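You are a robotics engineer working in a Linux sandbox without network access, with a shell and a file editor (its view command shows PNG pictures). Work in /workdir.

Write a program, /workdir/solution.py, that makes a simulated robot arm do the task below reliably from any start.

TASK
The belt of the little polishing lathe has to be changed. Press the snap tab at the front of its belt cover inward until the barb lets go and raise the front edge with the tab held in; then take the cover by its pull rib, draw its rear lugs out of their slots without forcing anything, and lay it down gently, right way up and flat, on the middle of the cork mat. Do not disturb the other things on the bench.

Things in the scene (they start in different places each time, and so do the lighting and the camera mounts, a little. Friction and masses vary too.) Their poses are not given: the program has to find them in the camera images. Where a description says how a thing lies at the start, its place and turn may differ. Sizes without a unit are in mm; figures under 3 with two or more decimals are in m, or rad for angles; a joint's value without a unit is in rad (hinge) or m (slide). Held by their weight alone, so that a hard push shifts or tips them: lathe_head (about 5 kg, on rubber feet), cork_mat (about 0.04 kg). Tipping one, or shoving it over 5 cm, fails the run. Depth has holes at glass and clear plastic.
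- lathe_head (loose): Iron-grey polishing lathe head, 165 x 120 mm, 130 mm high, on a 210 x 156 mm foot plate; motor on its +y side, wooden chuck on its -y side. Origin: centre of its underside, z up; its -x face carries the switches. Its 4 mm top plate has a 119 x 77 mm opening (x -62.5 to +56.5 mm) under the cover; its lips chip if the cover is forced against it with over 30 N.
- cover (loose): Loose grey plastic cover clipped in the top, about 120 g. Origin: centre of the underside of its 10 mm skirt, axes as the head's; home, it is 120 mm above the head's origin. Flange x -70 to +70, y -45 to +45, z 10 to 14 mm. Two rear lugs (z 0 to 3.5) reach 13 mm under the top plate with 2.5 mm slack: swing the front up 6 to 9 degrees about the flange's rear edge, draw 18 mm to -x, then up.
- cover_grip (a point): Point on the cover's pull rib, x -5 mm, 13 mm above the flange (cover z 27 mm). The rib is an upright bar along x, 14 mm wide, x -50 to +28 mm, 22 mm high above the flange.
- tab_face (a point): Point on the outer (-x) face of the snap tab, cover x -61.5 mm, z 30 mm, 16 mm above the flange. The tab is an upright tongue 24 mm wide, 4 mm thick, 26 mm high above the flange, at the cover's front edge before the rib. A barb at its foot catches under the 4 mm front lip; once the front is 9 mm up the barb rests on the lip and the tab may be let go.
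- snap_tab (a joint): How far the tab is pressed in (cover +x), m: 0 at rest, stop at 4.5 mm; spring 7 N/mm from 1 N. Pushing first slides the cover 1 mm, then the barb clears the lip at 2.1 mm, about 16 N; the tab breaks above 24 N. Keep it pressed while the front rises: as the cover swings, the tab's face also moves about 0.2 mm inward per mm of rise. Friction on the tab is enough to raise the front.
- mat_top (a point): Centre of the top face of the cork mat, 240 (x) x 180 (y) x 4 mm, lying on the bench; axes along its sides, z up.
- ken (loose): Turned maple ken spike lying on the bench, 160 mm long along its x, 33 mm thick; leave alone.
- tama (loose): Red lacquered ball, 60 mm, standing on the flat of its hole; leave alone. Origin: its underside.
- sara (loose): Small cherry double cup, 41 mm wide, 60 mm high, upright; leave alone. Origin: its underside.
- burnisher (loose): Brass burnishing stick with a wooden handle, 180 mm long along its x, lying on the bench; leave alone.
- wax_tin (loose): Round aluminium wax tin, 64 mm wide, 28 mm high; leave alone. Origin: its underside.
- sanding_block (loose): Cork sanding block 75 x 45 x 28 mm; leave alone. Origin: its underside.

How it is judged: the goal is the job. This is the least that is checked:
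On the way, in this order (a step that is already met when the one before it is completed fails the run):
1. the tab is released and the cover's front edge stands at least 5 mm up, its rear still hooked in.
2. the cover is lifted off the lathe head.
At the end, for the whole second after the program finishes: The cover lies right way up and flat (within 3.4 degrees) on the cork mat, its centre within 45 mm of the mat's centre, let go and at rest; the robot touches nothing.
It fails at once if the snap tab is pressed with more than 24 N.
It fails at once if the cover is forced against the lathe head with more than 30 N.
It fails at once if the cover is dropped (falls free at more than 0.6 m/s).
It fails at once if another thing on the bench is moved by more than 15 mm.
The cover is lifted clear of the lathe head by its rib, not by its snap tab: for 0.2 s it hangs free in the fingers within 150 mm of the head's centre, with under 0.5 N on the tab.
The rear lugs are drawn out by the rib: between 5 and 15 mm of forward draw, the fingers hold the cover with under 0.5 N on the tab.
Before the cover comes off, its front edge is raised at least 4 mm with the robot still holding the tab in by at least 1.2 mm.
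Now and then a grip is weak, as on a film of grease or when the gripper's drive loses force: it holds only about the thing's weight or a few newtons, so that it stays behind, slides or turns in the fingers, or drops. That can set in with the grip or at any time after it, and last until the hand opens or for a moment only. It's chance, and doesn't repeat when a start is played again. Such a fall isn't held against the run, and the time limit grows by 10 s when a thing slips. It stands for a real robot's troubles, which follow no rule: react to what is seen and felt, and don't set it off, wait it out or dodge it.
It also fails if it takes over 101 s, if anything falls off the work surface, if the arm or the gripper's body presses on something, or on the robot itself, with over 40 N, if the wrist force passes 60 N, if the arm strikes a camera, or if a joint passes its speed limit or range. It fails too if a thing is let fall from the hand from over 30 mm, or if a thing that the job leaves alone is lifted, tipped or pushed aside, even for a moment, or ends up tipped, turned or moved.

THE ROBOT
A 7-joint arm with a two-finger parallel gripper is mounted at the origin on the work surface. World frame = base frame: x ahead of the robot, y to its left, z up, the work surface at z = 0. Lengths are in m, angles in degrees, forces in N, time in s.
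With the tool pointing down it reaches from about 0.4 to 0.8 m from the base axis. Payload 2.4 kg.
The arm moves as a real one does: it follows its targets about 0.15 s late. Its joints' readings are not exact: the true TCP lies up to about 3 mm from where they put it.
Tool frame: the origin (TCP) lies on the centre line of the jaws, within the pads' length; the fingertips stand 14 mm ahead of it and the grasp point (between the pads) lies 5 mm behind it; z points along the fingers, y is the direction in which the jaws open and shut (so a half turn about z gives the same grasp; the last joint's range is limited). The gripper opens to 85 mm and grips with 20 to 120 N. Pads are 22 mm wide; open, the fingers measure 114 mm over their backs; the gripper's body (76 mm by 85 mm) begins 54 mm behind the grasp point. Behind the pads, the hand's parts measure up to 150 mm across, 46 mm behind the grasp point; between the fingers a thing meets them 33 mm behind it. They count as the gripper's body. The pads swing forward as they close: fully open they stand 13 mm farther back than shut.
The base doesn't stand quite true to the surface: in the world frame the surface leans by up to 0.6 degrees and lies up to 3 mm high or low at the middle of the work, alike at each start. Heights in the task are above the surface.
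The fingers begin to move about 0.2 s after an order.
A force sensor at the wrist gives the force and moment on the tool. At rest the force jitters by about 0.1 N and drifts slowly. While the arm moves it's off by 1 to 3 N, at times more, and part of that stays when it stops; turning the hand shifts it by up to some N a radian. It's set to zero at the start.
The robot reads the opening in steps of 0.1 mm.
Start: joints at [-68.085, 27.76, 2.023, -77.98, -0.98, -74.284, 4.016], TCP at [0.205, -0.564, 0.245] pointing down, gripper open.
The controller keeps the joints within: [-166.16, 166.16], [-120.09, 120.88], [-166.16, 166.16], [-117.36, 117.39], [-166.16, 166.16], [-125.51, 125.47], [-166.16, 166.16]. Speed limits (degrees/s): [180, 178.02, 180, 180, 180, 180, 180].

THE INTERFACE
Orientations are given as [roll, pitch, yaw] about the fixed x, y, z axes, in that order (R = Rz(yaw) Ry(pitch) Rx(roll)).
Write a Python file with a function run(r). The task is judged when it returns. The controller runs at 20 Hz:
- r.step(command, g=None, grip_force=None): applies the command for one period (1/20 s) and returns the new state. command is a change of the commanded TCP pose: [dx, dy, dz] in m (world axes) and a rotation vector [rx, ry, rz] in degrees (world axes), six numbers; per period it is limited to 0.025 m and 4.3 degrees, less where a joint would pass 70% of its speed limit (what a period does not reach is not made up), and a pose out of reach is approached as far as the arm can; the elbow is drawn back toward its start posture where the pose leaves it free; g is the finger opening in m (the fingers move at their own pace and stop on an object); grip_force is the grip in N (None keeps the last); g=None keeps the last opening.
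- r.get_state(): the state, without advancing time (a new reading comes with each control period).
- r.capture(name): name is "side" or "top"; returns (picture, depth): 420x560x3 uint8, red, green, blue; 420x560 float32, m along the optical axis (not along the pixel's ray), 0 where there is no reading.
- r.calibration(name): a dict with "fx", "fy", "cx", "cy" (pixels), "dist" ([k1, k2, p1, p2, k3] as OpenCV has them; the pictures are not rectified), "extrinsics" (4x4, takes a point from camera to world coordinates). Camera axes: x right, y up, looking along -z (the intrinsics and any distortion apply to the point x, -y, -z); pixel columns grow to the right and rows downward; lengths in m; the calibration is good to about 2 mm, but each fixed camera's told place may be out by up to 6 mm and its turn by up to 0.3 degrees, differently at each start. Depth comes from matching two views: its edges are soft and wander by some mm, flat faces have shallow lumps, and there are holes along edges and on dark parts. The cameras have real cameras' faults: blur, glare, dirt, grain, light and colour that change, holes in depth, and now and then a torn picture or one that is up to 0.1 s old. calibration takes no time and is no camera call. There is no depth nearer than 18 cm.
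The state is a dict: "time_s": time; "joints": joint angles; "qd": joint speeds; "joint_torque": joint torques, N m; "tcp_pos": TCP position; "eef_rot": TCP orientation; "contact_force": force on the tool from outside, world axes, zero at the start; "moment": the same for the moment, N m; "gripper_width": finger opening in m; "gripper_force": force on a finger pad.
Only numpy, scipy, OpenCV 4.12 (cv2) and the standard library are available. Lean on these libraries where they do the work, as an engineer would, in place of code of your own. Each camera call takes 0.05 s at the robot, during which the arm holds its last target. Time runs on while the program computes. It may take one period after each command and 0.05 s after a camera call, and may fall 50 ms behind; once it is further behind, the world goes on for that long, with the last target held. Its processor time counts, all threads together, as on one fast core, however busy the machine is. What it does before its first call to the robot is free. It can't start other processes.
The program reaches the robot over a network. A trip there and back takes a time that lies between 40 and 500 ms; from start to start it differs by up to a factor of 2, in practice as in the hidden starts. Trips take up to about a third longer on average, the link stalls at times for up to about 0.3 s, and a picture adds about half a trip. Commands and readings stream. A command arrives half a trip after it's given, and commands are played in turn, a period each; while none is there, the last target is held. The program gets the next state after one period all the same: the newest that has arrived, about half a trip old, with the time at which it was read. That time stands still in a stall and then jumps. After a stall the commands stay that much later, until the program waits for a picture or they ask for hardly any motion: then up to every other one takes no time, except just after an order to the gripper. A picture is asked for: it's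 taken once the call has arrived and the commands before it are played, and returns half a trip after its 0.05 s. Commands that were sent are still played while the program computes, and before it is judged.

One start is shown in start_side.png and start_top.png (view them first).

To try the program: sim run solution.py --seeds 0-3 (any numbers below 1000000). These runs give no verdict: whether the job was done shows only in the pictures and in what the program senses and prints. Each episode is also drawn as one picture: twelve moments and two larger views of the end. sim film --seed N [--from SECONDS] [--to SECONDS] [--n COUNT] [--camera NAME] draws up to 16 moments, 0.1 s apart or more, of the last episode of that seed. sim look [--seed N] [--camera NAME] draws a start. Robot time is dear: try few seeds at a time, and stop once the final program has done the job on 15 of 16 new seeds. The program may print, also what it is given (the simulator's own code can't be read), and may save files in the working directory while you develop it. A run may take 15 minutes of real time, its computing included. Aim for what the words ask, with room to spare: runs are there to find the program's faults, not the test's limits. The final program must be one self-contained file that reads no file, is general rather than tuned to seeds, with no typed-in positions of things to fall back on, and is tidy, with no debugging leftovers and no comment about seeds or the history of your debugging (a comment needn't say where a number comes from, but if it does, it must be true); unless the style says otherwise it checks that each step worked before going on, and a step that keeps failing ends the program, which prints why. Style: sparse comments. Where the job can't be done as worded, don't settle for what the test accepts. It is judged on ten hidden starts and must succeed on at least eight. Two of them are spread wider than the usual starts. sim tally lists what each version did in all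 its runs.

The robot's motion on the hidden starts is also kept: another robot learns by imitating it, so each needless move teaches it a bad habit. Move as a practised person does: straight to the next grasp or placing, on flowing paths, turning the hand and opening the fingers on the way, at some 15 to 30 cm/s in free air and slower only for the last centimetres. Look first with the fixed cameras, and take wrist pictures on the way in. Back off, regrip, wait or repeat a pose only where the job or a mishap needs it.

View /workdir/start_side.png

View /workdir/start_top.png

```bash
cd /workdir; ls -la; sim --help; sim run --help; sim film --help; sim look --help; nproc; python -V
```

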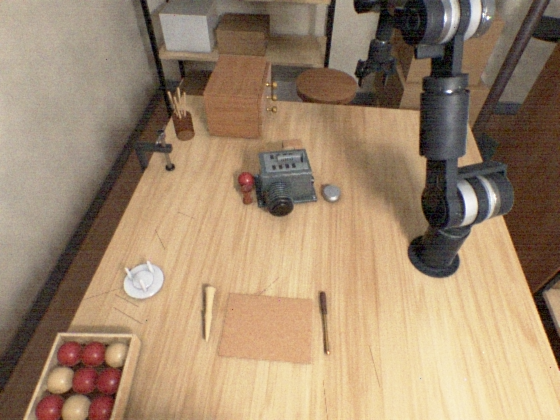

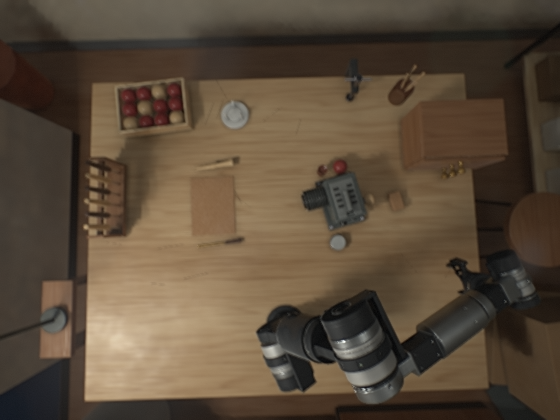

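```text
total 640
drwxr-xr-x  3 agent agent   4096 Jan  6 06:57 .
drwxr-xr-x 23 root  root    4096 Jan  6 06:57 ..
drwxr-xr-x  2 agent agent   4096 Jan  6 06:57 pics
-rw-r--r--  1 agent agent 396606 Jan  1  1970 start_side.png
-rw-r--r--  1 agent agent 243753 Jan  1  1970 start_top.png
usage: sim [-h] {run,look,film,tally} ...

positional arguments:
  {run,look,film,tally}

options:
  -h, --help            show this help message and exit
usage: sim run [-h] [--seeds SEEDS] [--film] program

positional arguments:
  program

options:
  -h, --help     show this help message and exit
  --seeds SEEDS
  --film
usage: sim film [-h] [--seed SEED] [--from START] [--to STOP] [--n N]
                [--camera CAMERA]

options:
  -h, --help       show this help message and exit
  --seed SEED
  --from START
  --to STOP
  --n N
  --camera CAMERA
usage: sim look [-h] [--seed SEED] [--camera CAMERA]

options:
  -h, --help       show this help message and exit
  --seed SEED
  --camera CAMERA
4
Python 3.13.15
```

```bash
cd /workdir; mkdir -p data; cat > cap.py <<'E'
import numpy as np, pickle, time, os
def run(r):
    s=r.get_state(); print(s)
    out={'state':s}
    for n in ('top','side'):
        out[n+'_cal']=r.calibration(n); out[n]=[]
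        for i in range(4):
            out[n].append(r.capture(n))
            print(n, r.get_state()['time_s'])
    print(out['top_cal'],out['side_cal'])
    k=len(os.listdir('data'))
    pickle.dump(out,open('data/c%d.pkl'%k,'wb'))
    print('saved',k)
E
sim run cap.py --seeds 0-5; ls data pics
```

```text
seed 0: ran (3.24 s)
  peaks (forces smoothed over 0.04 s; joint_speed as a share of its limit): {'wrist_N': 0.02, 'joint_speed': 0.0}
  printed:
    {'time_s': 0.0, 'joints': array([-68.08417728,  27.81792007,   2.02668022, -78.02900618,
            -0.97459655, -74.28461692,   4.01662984]), 'qd': array([-0.16070974, -0.06373714, -0.13141028, -0.02116765,  0.04366308,
            0.27030583,  0.02787418]), 'joint_torque': array([-1.65726669e-01, -3.48316468e+01, -1.53564660e+00,  1.42827123e+01,
           -6.24846299e-01,  1.87480035e-02,  3.46174851e-02]), 'tcp_pos': array([ 0.20498257, -0.56347157,  0.24430822]), 'eef_rot': array([-1.79999982e+02,  1.14814398e-01, -7.00073796e+01]), 'contact_force': array([0., 0., 0.]), 'moment': array([-0.0042465 , -0.00274679, -0.00638741]), 'gripper_force': 0.0, 'gripper_width': 0.085396}
    top 0.175
    top 0.4167
    top 0.6667
    top 0.9167
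    side 1.15
    side 1.4
    side 1.6333
    side 1.8833
    {'fx': 308.14583333333337, 'fy': 308.14583333333337, 'cx': 287.41583333333335, 'cy': 203.2758333333333, 'dist': array([0., 0., 0., 0., 0.]), 'extrinsics': array([[-0.00734568,  0.99513869, -0.09820916,  0.37783921],
           [-0.99995515, -0.00789721, -0.00522826, -0.04663942],
           [-0.00597842,  0.09816635,  0.99515206,  1.24869848],
           [ 0.        ,  0.        ,  0.        ,  1.        ]])} {'fx': 380.6775, 'fy': 380.1525, 'cx': 277.79375, 'cy': 209.64, 'dist': array([-0.05533,  0.06123, -0.00026,  0.00124, -0.02078]), 'extrinsics': array([[-0.99445472,  0.08812361, -0.05739364,  0.42474833],
           [-0.10418111, -0.7510042 ,  0.65202683,  0.70501513],
           [ 0.01435609,  0.6543905 ,  0.75602049,  0.97393712],
           [ 0.        ,  0.        ,  0.        ,  1.        ]])}
    saved 2
seed 1: ran (2.74 s)
  peaks (forces smoothed over 0.04 s; joint_speed as a share of its limit): {'wrist_N': 0.02, 'joint_speed': 0.0}
  printed:
    {'time_s': 0.0, 'joints': array([-68.08405086,  27.81803592,   2.02650392, -78.02913202,
            -0.97456084, -74.28428254,   4.01637997]), 'qd': array([-0.1371047 , -0.00378878,  0.17656335,  0.11847863,  0.06392581,
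            0.14777723,  0.07412076]), 'joint_torque': array([-1.60679618e-01, -3.47940919e+01, -1.51759262e+00,  1.43274171e+01,
           -5.91392914e-01,  3.31716977e-02,  3.40294771e-02]), 'tcp_pos': array([ 0.20498267, -0.56347214,  0.24430626]), 'eef_rot': array([ 1.79999982e+02,  1.14721795e-01, -7.00071670e+01]), 'contact_force': array([0., 0., 0.]), 'moment': array([ 0.00630316, -0.01442133,  0.0042667 ]), 'gripper_force': 0.0, 'gripper_width': 0.085396}
    top 0.1417
    top 0.3167
    top 0.5
    top 0.6833
    side 0.8583
    side 1.0417
    side 1.225
    side 1.4
    {'fx': 308.14583333333337, 'fy': 308.14583333333337, 'cx': 287.41583333333335, 'cy': 203.2758333333333, 'dist': array([0., 0., 0., 0., 0.]), 'extrinsics': array([[-0.02008979,  0.99398324, -0.10767409,  0.36035074],
           [-0.99973862, -0.0211473 , -0.00868841, -0.03623579],
           [-0.01091315,  0.1074714 ,  0.99414828,  1.26985636],
           [ 0.        ,  0.        ,  0.        ,  1.        ]])} {'fx': 380.6775, 'fy': 380.1525, 'cx': 277.79375, 'cy': 209.64, 'dist': array([-0.05533,  0.06123, -0.00026,  0.00124, -0.02078]), 'extrinsics': array([[-0.99763553,  0.04228067, -0.05418209,  0.42432706],
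           [-0.06733887, -0.7589837 ,  0.64761811,  0.71922819],
           [-0.0137416 ,  0.64973539,  0.76003624,  0.98847002],
           [ 0.        ,  0.        ,  0.        ,  1.        ]])}
    saved 3
seed 2: ran (3.24 s)
  peaks (forces smoothed over 0.04 s; joint_speed as a share of its limit): {'wrist_N': 0.02, 'joint_speed': 0.0}
  printed:
    {'time_s': 0.0, 'joints': array([-68.08388071,  27.81804025,   2.02658522, -78.02901797,
            -0.97469837, -74.28418112,   4.01646422]), 'qd': array([ 0.10133853,  0.06061674,  0.09901421, -0.13884954,  0.04399875,
            0.06541215,  0.0242226 ]), 'joint_torque': array([-1.66404173e-01, -3.48285630e+01, -1.57372131e+00,  1.42823026e+01,
           -6.14557747e-01,  2.12967979e-02, -6.00402456e-03]), 'tcp_pos': array([ 0.20498501, -0.5634729 ,  0.24430704]), 'eef_rot': array([ 1.79999902e+02,  1.14503236e-01, -7.00069738e+01]), 'contact_force': array([0., 0., 0.]), 'moment': array([ 0.00158743,  0.00828172, -0.00451053]), 'gripper_force': 0.0, 'gripper_width': 0.085396}
    top 0.1833
    top 0.4167
    top 0.6667
    top 0.9083
    side 1.1583
    side 1.4
    side 1.6417
    side 1.8833
    {'fx': 308.14583333333337, 'fy': 308.14583333333337, 'cx': 287.41583333333335, 'cy': 203.2758333333333, 'dist': array([0., 0., 0., 0., 0.]), 'extrinsics': array([[ 0.01457275,  0.99455723, -0.10316758,  0.3717846 ],
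           [-0.99972767,  0.01637338,  0.01662812, -0.01932348],
           [ 0.01822682,  0.10289717,  0.99452499,  1.27529177],
           [ 0.        ,  0.        ,  0.        ,  1.        ]])} {'fx': 380.6775, 'fy': 380.1525, 'cx': 277.79375, 'cy': 209.64, 'dist': array([-0.05533,  0.06123, -0.00026,  0.00124, -0.02078]), 'extrinsics': array([[-0.99365071,  0.08614577, -0.07236828,  0.42061861],
           [-0.11250351, -0.75446588,  0.64662523,  0.72298519],
           [ 0.00110463,  0.65066131,  0.75936726,  1.01026053],
           [ 0.        ,  0.        ,  0.        ,  1.        ]])}
    saved 1
seed 3: ran (3.22 s)
  peaks (forces smoothed over 0.04 s; joint_speed as a share of its limit): {'wrist_N': 0.02, 'joint_speed': 0.0}
  printed:
    {'time_s': 0.0, 'joints': array([-68.08400331,  27.81801751,   2.02645896, -78.02903234,
            -0.97439069, -74.28434915,   4.01650408]), 'qd': array([ 0.01707835,  0.09247534, -0.02957883, -0.10126536, -0.03420713,
           -0.07296938,  0.0031719 ]), 'joint_torque': array([ -0.12827621, -34.81252579,  -1.55411434,  14.24800557,
            -0.6155341 ,   0.04309458,   0.04186734]), 'tcp_pos': array([ 0.20498363, -0.56347203,  0.24430704]), 'eef_rot': array([-1.79999873e+02,  1.14681049e-01, -7.00073311e+01]), 'contact_force': array([0., 0., 0.]), 'moment': array([-0.00419503, -0.00583184, -0.0089179 ]), 'gripper_force': 0.0, 'gripper_width': 0.085396}
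    top 0.1833
    top 0.425
    top 0.6583
    top 0.9
    side 1.1417
    side 1.3833
    side 1.625
    side 1.8583
    {'fx': 308.14583333333337, 'fy': 308.14583333333337, 'cx': 287.41583333333335, 'cy': 203.2758333333333, 'dist': array([0., 0., 0., 0., 0.]), 'extrinsics': array([[ 0.02336424,  0.99706607, -0.07289284,  0.38481501],
           [-0.99959203,  0.02210074, -0.01809241, -0.03612844],
           [-0.01642835,  0.07328582,  0.99717566,  1.27605681],
           [ 0.        ,  0.        ,  0.        ,  1.        ]])} {'fx': 380.6775, 'fy': 380.1525, 'cx': 277.79375, 'cy': 209.64, 'dist': array([-0.05533,  0.06123, -0.00026,  0.00124, -0.02078]), 'extrinsics': array([[-0.99506524,  0.07711739, -0.06243453,  0.40429543],
           [-0.09902402, -0.73202009,  0.67404809,  0.72886308],
           [ 0.0062775 ,  0.67690434,  0.73604423,  0.97484055],
           [ 0.        ,  0.        ,  0.        ,  1.        ]])}
    saved 0
seed 4: ran (2.56 s)
  peaks (forces smoothed over 0.04 s; joint_speed as a share of its limit): {'wrist_N': 0.02, 'joint_speed': 0.0}
  printed:
    {'time_s': 0.0, 'joints': array([-68.08402107,  27.81804125,   2.02654953, -78.02893097,
            -0.97453447, -74.28435777,   4.01622975]), 'qd': array([-0.04595916, -0.06856685, -0.07183059,  0.01690265,  0.02770322,
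           -0.00708695,  0.00275337]), 'joint_torque': array([-1.52926962e-01, -3.48589563e+01, -1.56783810e+00,  1.42891898e+01,
           -6.32618272e-01,  7.07369958e-02, -1.51016826e-02]), 'tcp_pos': array([ 0.20498391, -0.56347284,  0.24430752]), 'eef_rot': array([-1.79999963e+02,  1.14604044e-01, -7.00069571e+01]), 'contact_force': array([0., 0., 0.]), 'moment': array([ 0.01656426, -0.01189715,  0.01778812]), 'gripper_force': 0.0, 'gripper_width': 0.085396}
    top 0.125
    top 0.2833
    top 0.4417
    top 0.5917
    side 0.75
    side 0.9083
    side 1.0667
    side 1.225
    {'fx': 308.14583333333337, 'fy': 308.14583333333337, 'cx': 287.41583333333335, 'cy': 203.2758333333333, 'dist': array([0., 0., 0., 0., 0.]), 'extrinsics': array([[ 0.01198511,  0.99378669, -0.11065426,  0.36140958],
           [-0.99967239,  0.00940557, -0.02380433, -0.04936539],
           [-0.02261566,  0.1109033 ,  0.99357385,  1.27313938],
           [ 0.        ,  0.        ,  0.        ,  1.        ]])} {'fx': 380.6775, 'fy': 380.1525, 'cx': 277.79375, 'cy': 209.64, 'dist': array([-0.05533,  0.06123, -0.00026,  0.00124, -0.02078]), 'extrinsics': array([[-0.99905835,  0.03649545, -0.02346268,  0.43997226],
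           [-0.04304441, -0.76593485,  0.64147564,  0.69196961],
           [ 0.00544006,  0.64188153,  0.76678453,  1.00278214],
           [ 0.        ,  0.        ,  0.        ,  1.        ]])}
    saved 4
seed 5: ran (2.69 s)
  peaks (forces smoothed over 0.04 s; joint_speed as a share of its limit): {'wrist_N': 0.02, 'joint_speed': 0.0}
  printed:
    {'time_s': 0.0, 'joints': array([-68.08399379,  27.8179072 ,   2.02651666, -78.02922512,
            -0.97451045, -74.28451661,   4.01619146]), 'qd': array([-0.0784628 , -0.13997352,  0.05136401, -0.02368403,  0.03694575,
           -0.17834233, -0.09083712]), 'joint_torque': array([-1.37262928e-01, -3.48680778e+01, -1.53341848e+00,  1.42307193e+01,
           -6.39395134e-01,  1.19701114e-02,  4.99430522e-02]), 'tcp_pos': array([ 0.20498284, -0.56347011,  0.24430693]), 'eef_rot': array([-1.79999981e+02,  1.14923114e-01, -7.00069223e+01]), 'contact_force': array([0., 0., 0.]), 'moment': array([-0.00139987,  0.00374701,  0.0060065 ]), 'gripper_force': 0.0, 'gripper_width': 0.085396}
    top 0.1333
    top 0.3083
    top 0.4833
    top 0.65
    side 0.825
    side 1.0
    side 1.175
    side 1.35
    {'fx': 308.14583333333337, 'fy': 308.14583333333337, 'cx': 287.41583333333335, 'cy': 203.2758333333333, 'dist': array([0., 0., 0., 0., 0.]), 'extrinsics': array([[-0.01616594,  0.99549536, -0.09342189,  0.37029663],
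           [-0.99982607, -0.01522546,  0.01077113, -0.02432151],
           [ 0.00930022,  0.09357977,  0.99556835,  1.26100487],
           [ 0.        ,  0.        ,  0.        ,  1.        ]])} {'fx': 380.6775, 'fy': 380.1525, 'cx': 277.79375, 'cy': 209.64, 'dist': array([-0.05533,  0.06123, -0.00026,  0.00124, -0.02078]), 'extrinsics': array([[-0.99676389,  0.04665385, -0.06546114,  0.40735671],
           [-0.07824474, -0.74976161,  0.65706566,  0.71587367],
           [-0.01842561,  0.66006132,  0.75098572,  0.99390254],
           [ 0.        ,  0.        ,  0.        ,  1.        ]])}
    saved 5
6 run
data:
c0.pkl
c1.pkl
c2.pkl
c3.pkl
c4.pkl
c5.pkl

pics:
```

```bash
cd /workdir; cat > v.py <<'E'
import numpy as np,pickle,cv2
def cloud(d,c):
    h,w=d.shape
    uv=np.stack(np.meshgrid(np.arange(w),np.arange(h)),-1).reshape(-1,1,2).astype(float)
    K=np.array([[c['fx'],0,c['cx']],[0,c['fy'],c['cy']],[0,0,1]])
    n=cv2.undistortPoints(uv,K,c['dist']).reshape(h,w,2)
    p=np.stack([n[...,0]*d,-n[...,1]*d,-d],-1)
    E=c['extrinsics'];return p@E[:3,:3].T+E[:3,3]
if __name__=='__main__':
  rows=[];full=[]
  for k in range(6):
    D=pickle.load(open(f'data/c{k}.pkl','rb'))
    row=[]
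    for n in ('top','side'):
        im,d=D[n][0];P=cloud(d,D[n+'_cal'])
        m=(d>0)&(P[...,2]>.11)&(P[...,2]<.17)&(P[...,0]>.35)&(P[...,0]<.75)&(abs(P[...,1])<.3)
        nl,lab,st,ce=cv2.connectedComponentsWithStats(m.astype('u1'))
        i=1+np.argmax(st[1:,4]);u,v=ce[i].astype(int)
        print(k,n,P[lab==i].mean(0))
        sl=np.s_[v-40:v+40,u-40:u+40]
        row.append(cv2.resize(im[sl][...,::-1],None,fx=6,fy=6,interpolation=cv2.INTER_CUBIC))
        z=np.clip((P[...,2][sl]-.09)/.08,0,1)*255
        z=cv2.applyColorMap(z.astype('u1'),cv2.COLORMAP_JET);z[d[sl]==0]=0
        row.append(cv2.resize(z,None,fx=6,fy=6,interpolation=cv2.INTER_NEAREST))
    rows.append(np.hstack(row)); full.append(D['top'][0][0][...,::-1])
  cv2.imwrite('a.png',np.vstack(rows[:3]));cv2.imwrite('b.png',np.vstack([np.hstack(full[:3]),np.hstack(full[3:])]))
E
python v.py; sim look --seed 0; sim look --seed 0 --camera foo
```

View /workdir/a.png

View /workdir/b.png

```text
0 top [0.58414099 0.23354519 0.13710004]
0 side [0.5818138  0.24660202 0.13786527]
1 top [ 0.61523821 -0.1592639   0.13358207]
1 side [ 0.61625268 -0.13991074  0.13048578]
2 top [ 0.5577245  -0.22729791  0.13677526]
2 side [ 0.54977434 -0.21560592  0.12729735]
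3 top [0.54630584 0.2658     0.136611  ]
3 side [0.55366817 0.26603698 0.13323972]
4 top [ 0.59820883 -0.10509714  0.13141337]
4 side [ 0.60260049 -0.09491031  0.12644479]
5 top [0.49449896 0.25183446 0.13513009]
5 side [0.48973462 0.25700765 0.13830288]
picture: /workdir/pics/look_1.png
refused: cameras: side, top
```

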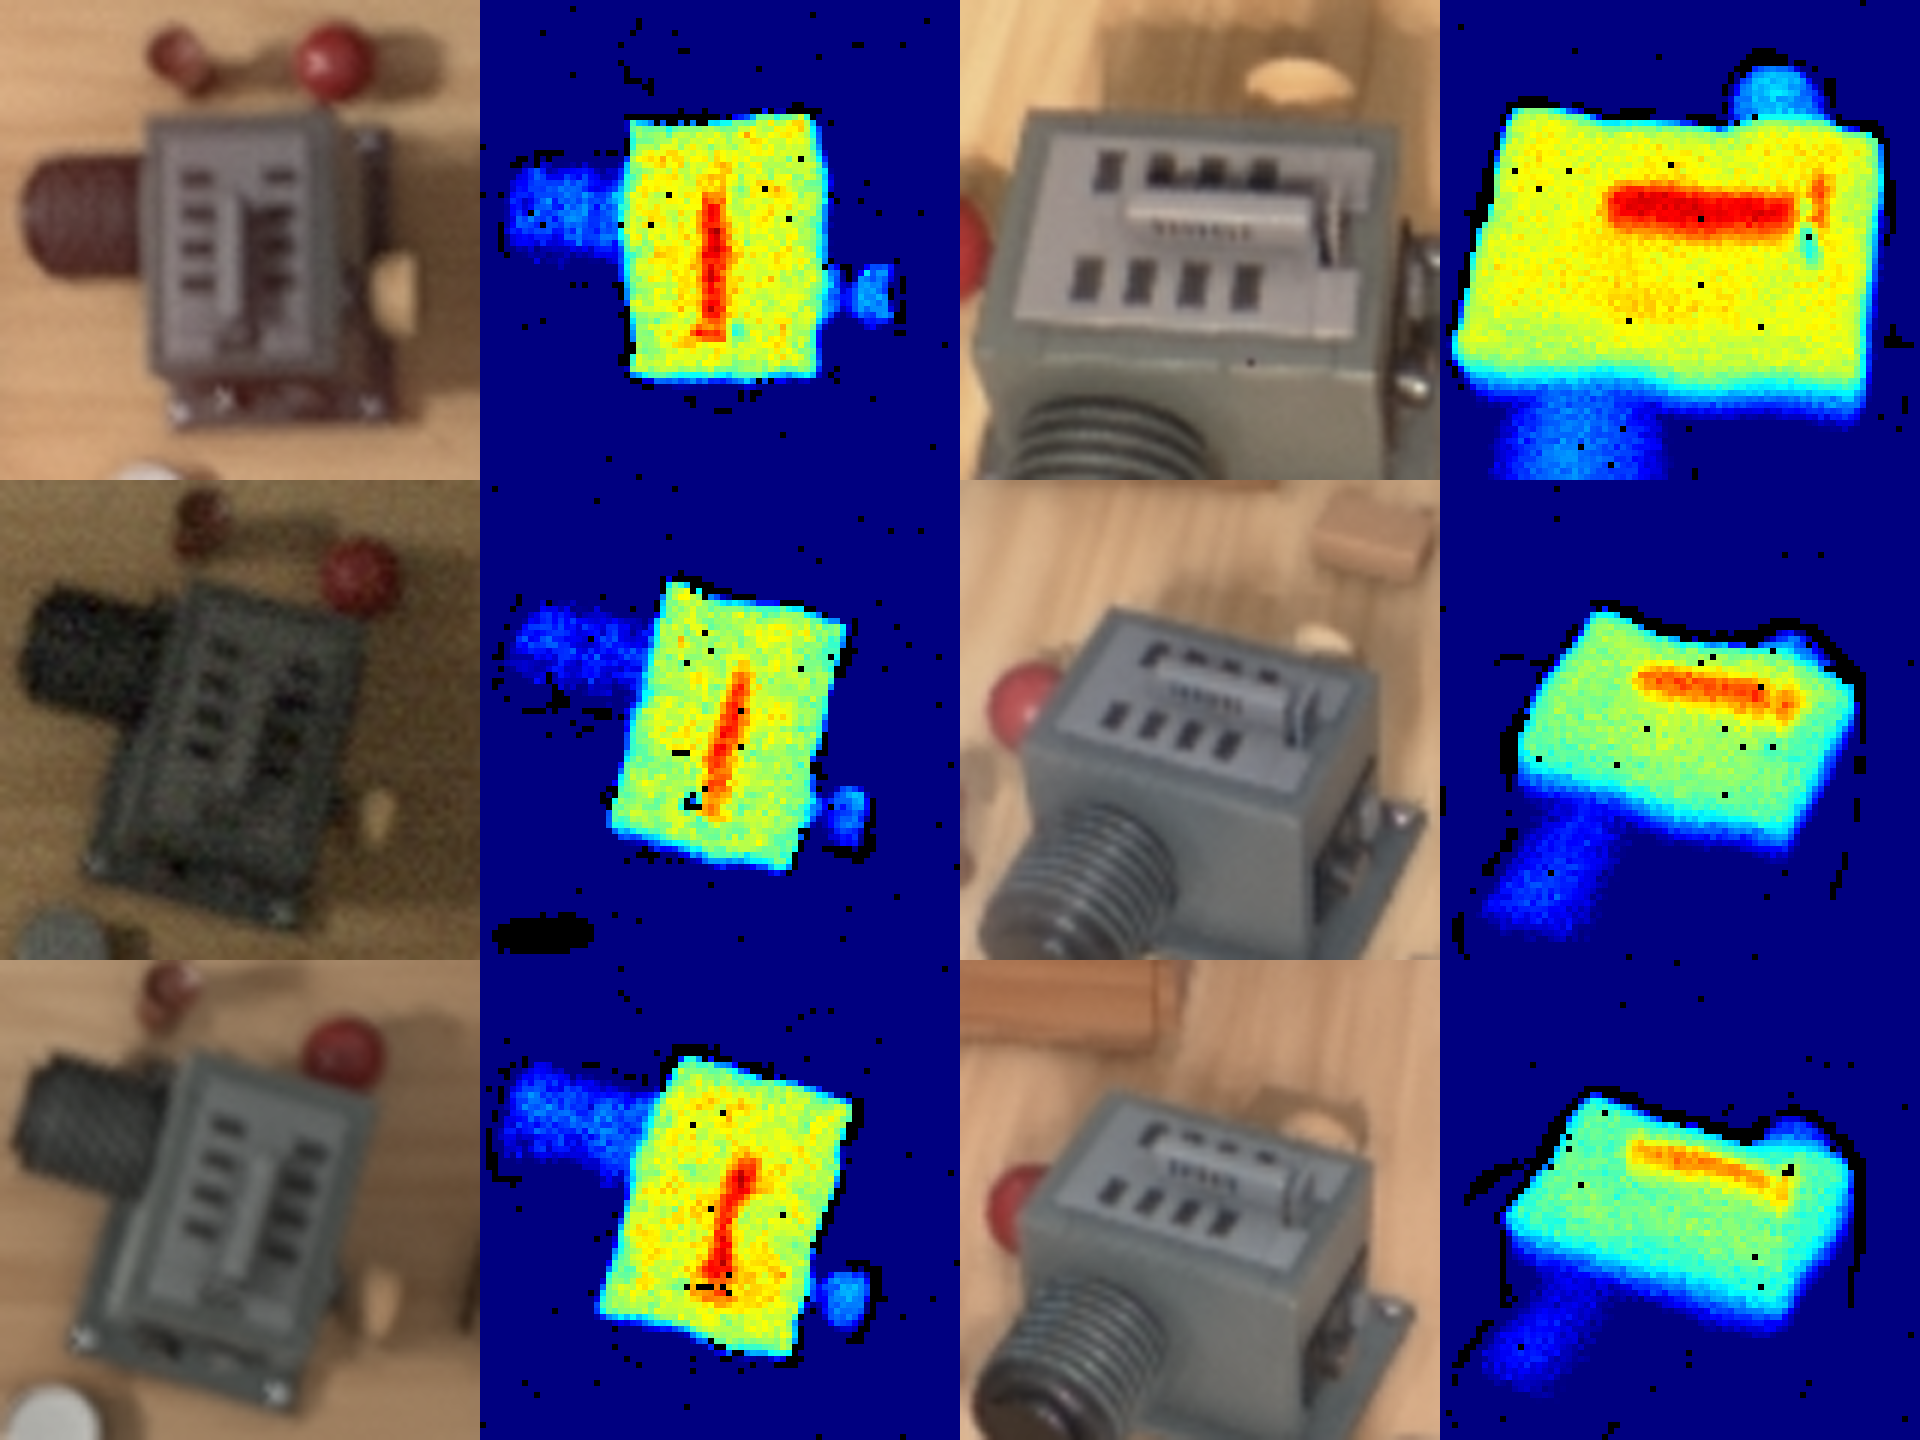

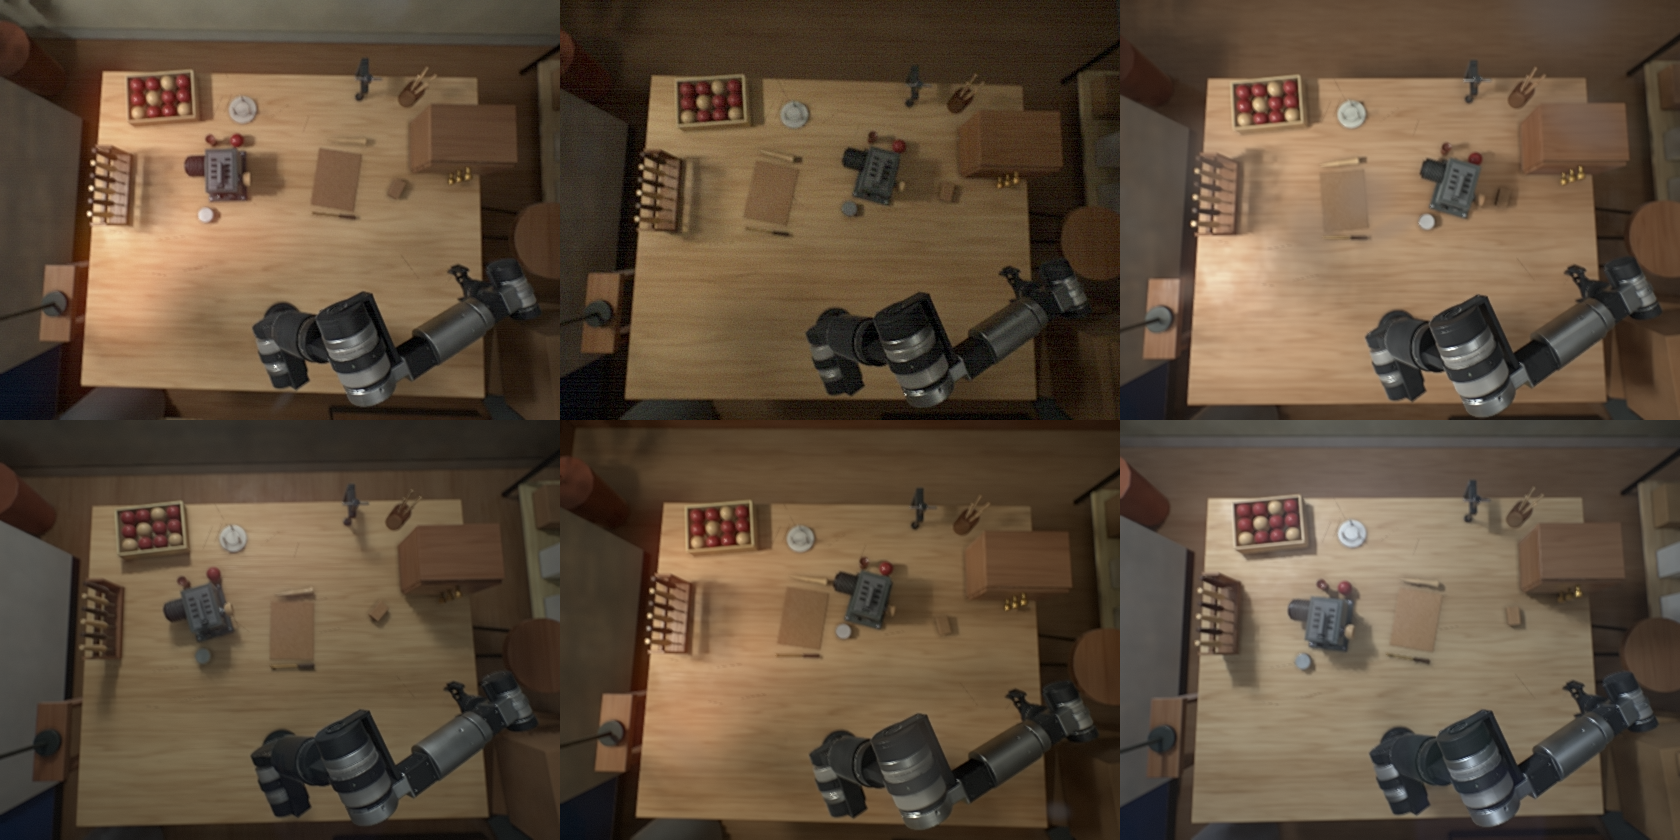

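```bash
cd /workdir; cat > v2.py <<'E'
from v import *
np.set_printoptions(precision=2,suppress=True)
rows=[]
for k in range(6):
    D=pickle.load(open(f'data/c{k}.pkl','rb'))
    row=[]
    for n in ('top','side'):
        ds=np.array([x[1] for x in D[n]]);ds[ds==0]=np.nan
        d=np.nan_to_num(np.nanmedian(ds,0))
        P=cloud(d,D[n+'_cal'])
        m=(d>0)&(abs(P[...,2])<.02)&(P[...,0]>.15)&(P[...,0]<.85)&(abs(P[...,1])<.5)
        Q=P[m];A=np.c_[Q[:,0]-.55,Q[:,1],np.ones(len(Q))];w=np.ones(len(Q),bool)
        for i in range(5):
            c=np.linalg.lstsq(A[w],Q[w,2],rcond=None)[0];res=Q[:,2]-A@c;w=abs(res)<2.5*res[w].std()
        print(k,n,np.degrees(c[:2]),round(c[2]*1e3,2),round(res[w].std()*1e3,2), 'frame noise',np.nanmedian(np.nanstd(ds,0)[m])*1e3)
        h=P[...,2]-(c[0]*(P[...,0]-.55)+c[1]*P[...,1]+c[2])
        z=cv2.applyColorMap((np.clip((h+.008)/.016,0,1)*255).astype('u1'),cv2.COLORMAP_JET);z[d==0]=0
        row.append(z)
    rows.append(np.vstack(row))
cv2.imwrite('a.png',np.hstack(rows[:3]))
E
python v2.py 2>/dev/null
```

View /workdir/a.png

```text
0 top [-0.03  0.26] 3.44 2.44 frame noise 2.9506395
0 side [0.07 0.15] 4.69 1.63 frame noise 1.795703
1 top [0.13 0.53] 0.79 2.45 frame noise 2.9509284
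1 side [0.28 0.63] 0.07 1.84 frame noise 1.8214159
2 top [-0.08  0.58] 6.96 2.29 frame noise 2.8335238
2 side [-0.27  0.62] -3.1 1.7 frame noise 1.7339712
3 top [-0.1   0.76] 0.58 2.47 frame noise 2.970114
3 side [-0.18  0.38] -3.93 1.75 frame noise 1.8608651
4 top [-0.12  0.49] -0.25 2.46 frame noise 2.9922755
4 side [-0.17  0.62] -5.65 1.79 frame noise 1.7698797
5 top [-0.08  0.49] -0.33 2.36 frame noise 2.9404533
5 side [0.02 0.59] 1.76 1.69 frame noise 1.8389747
```

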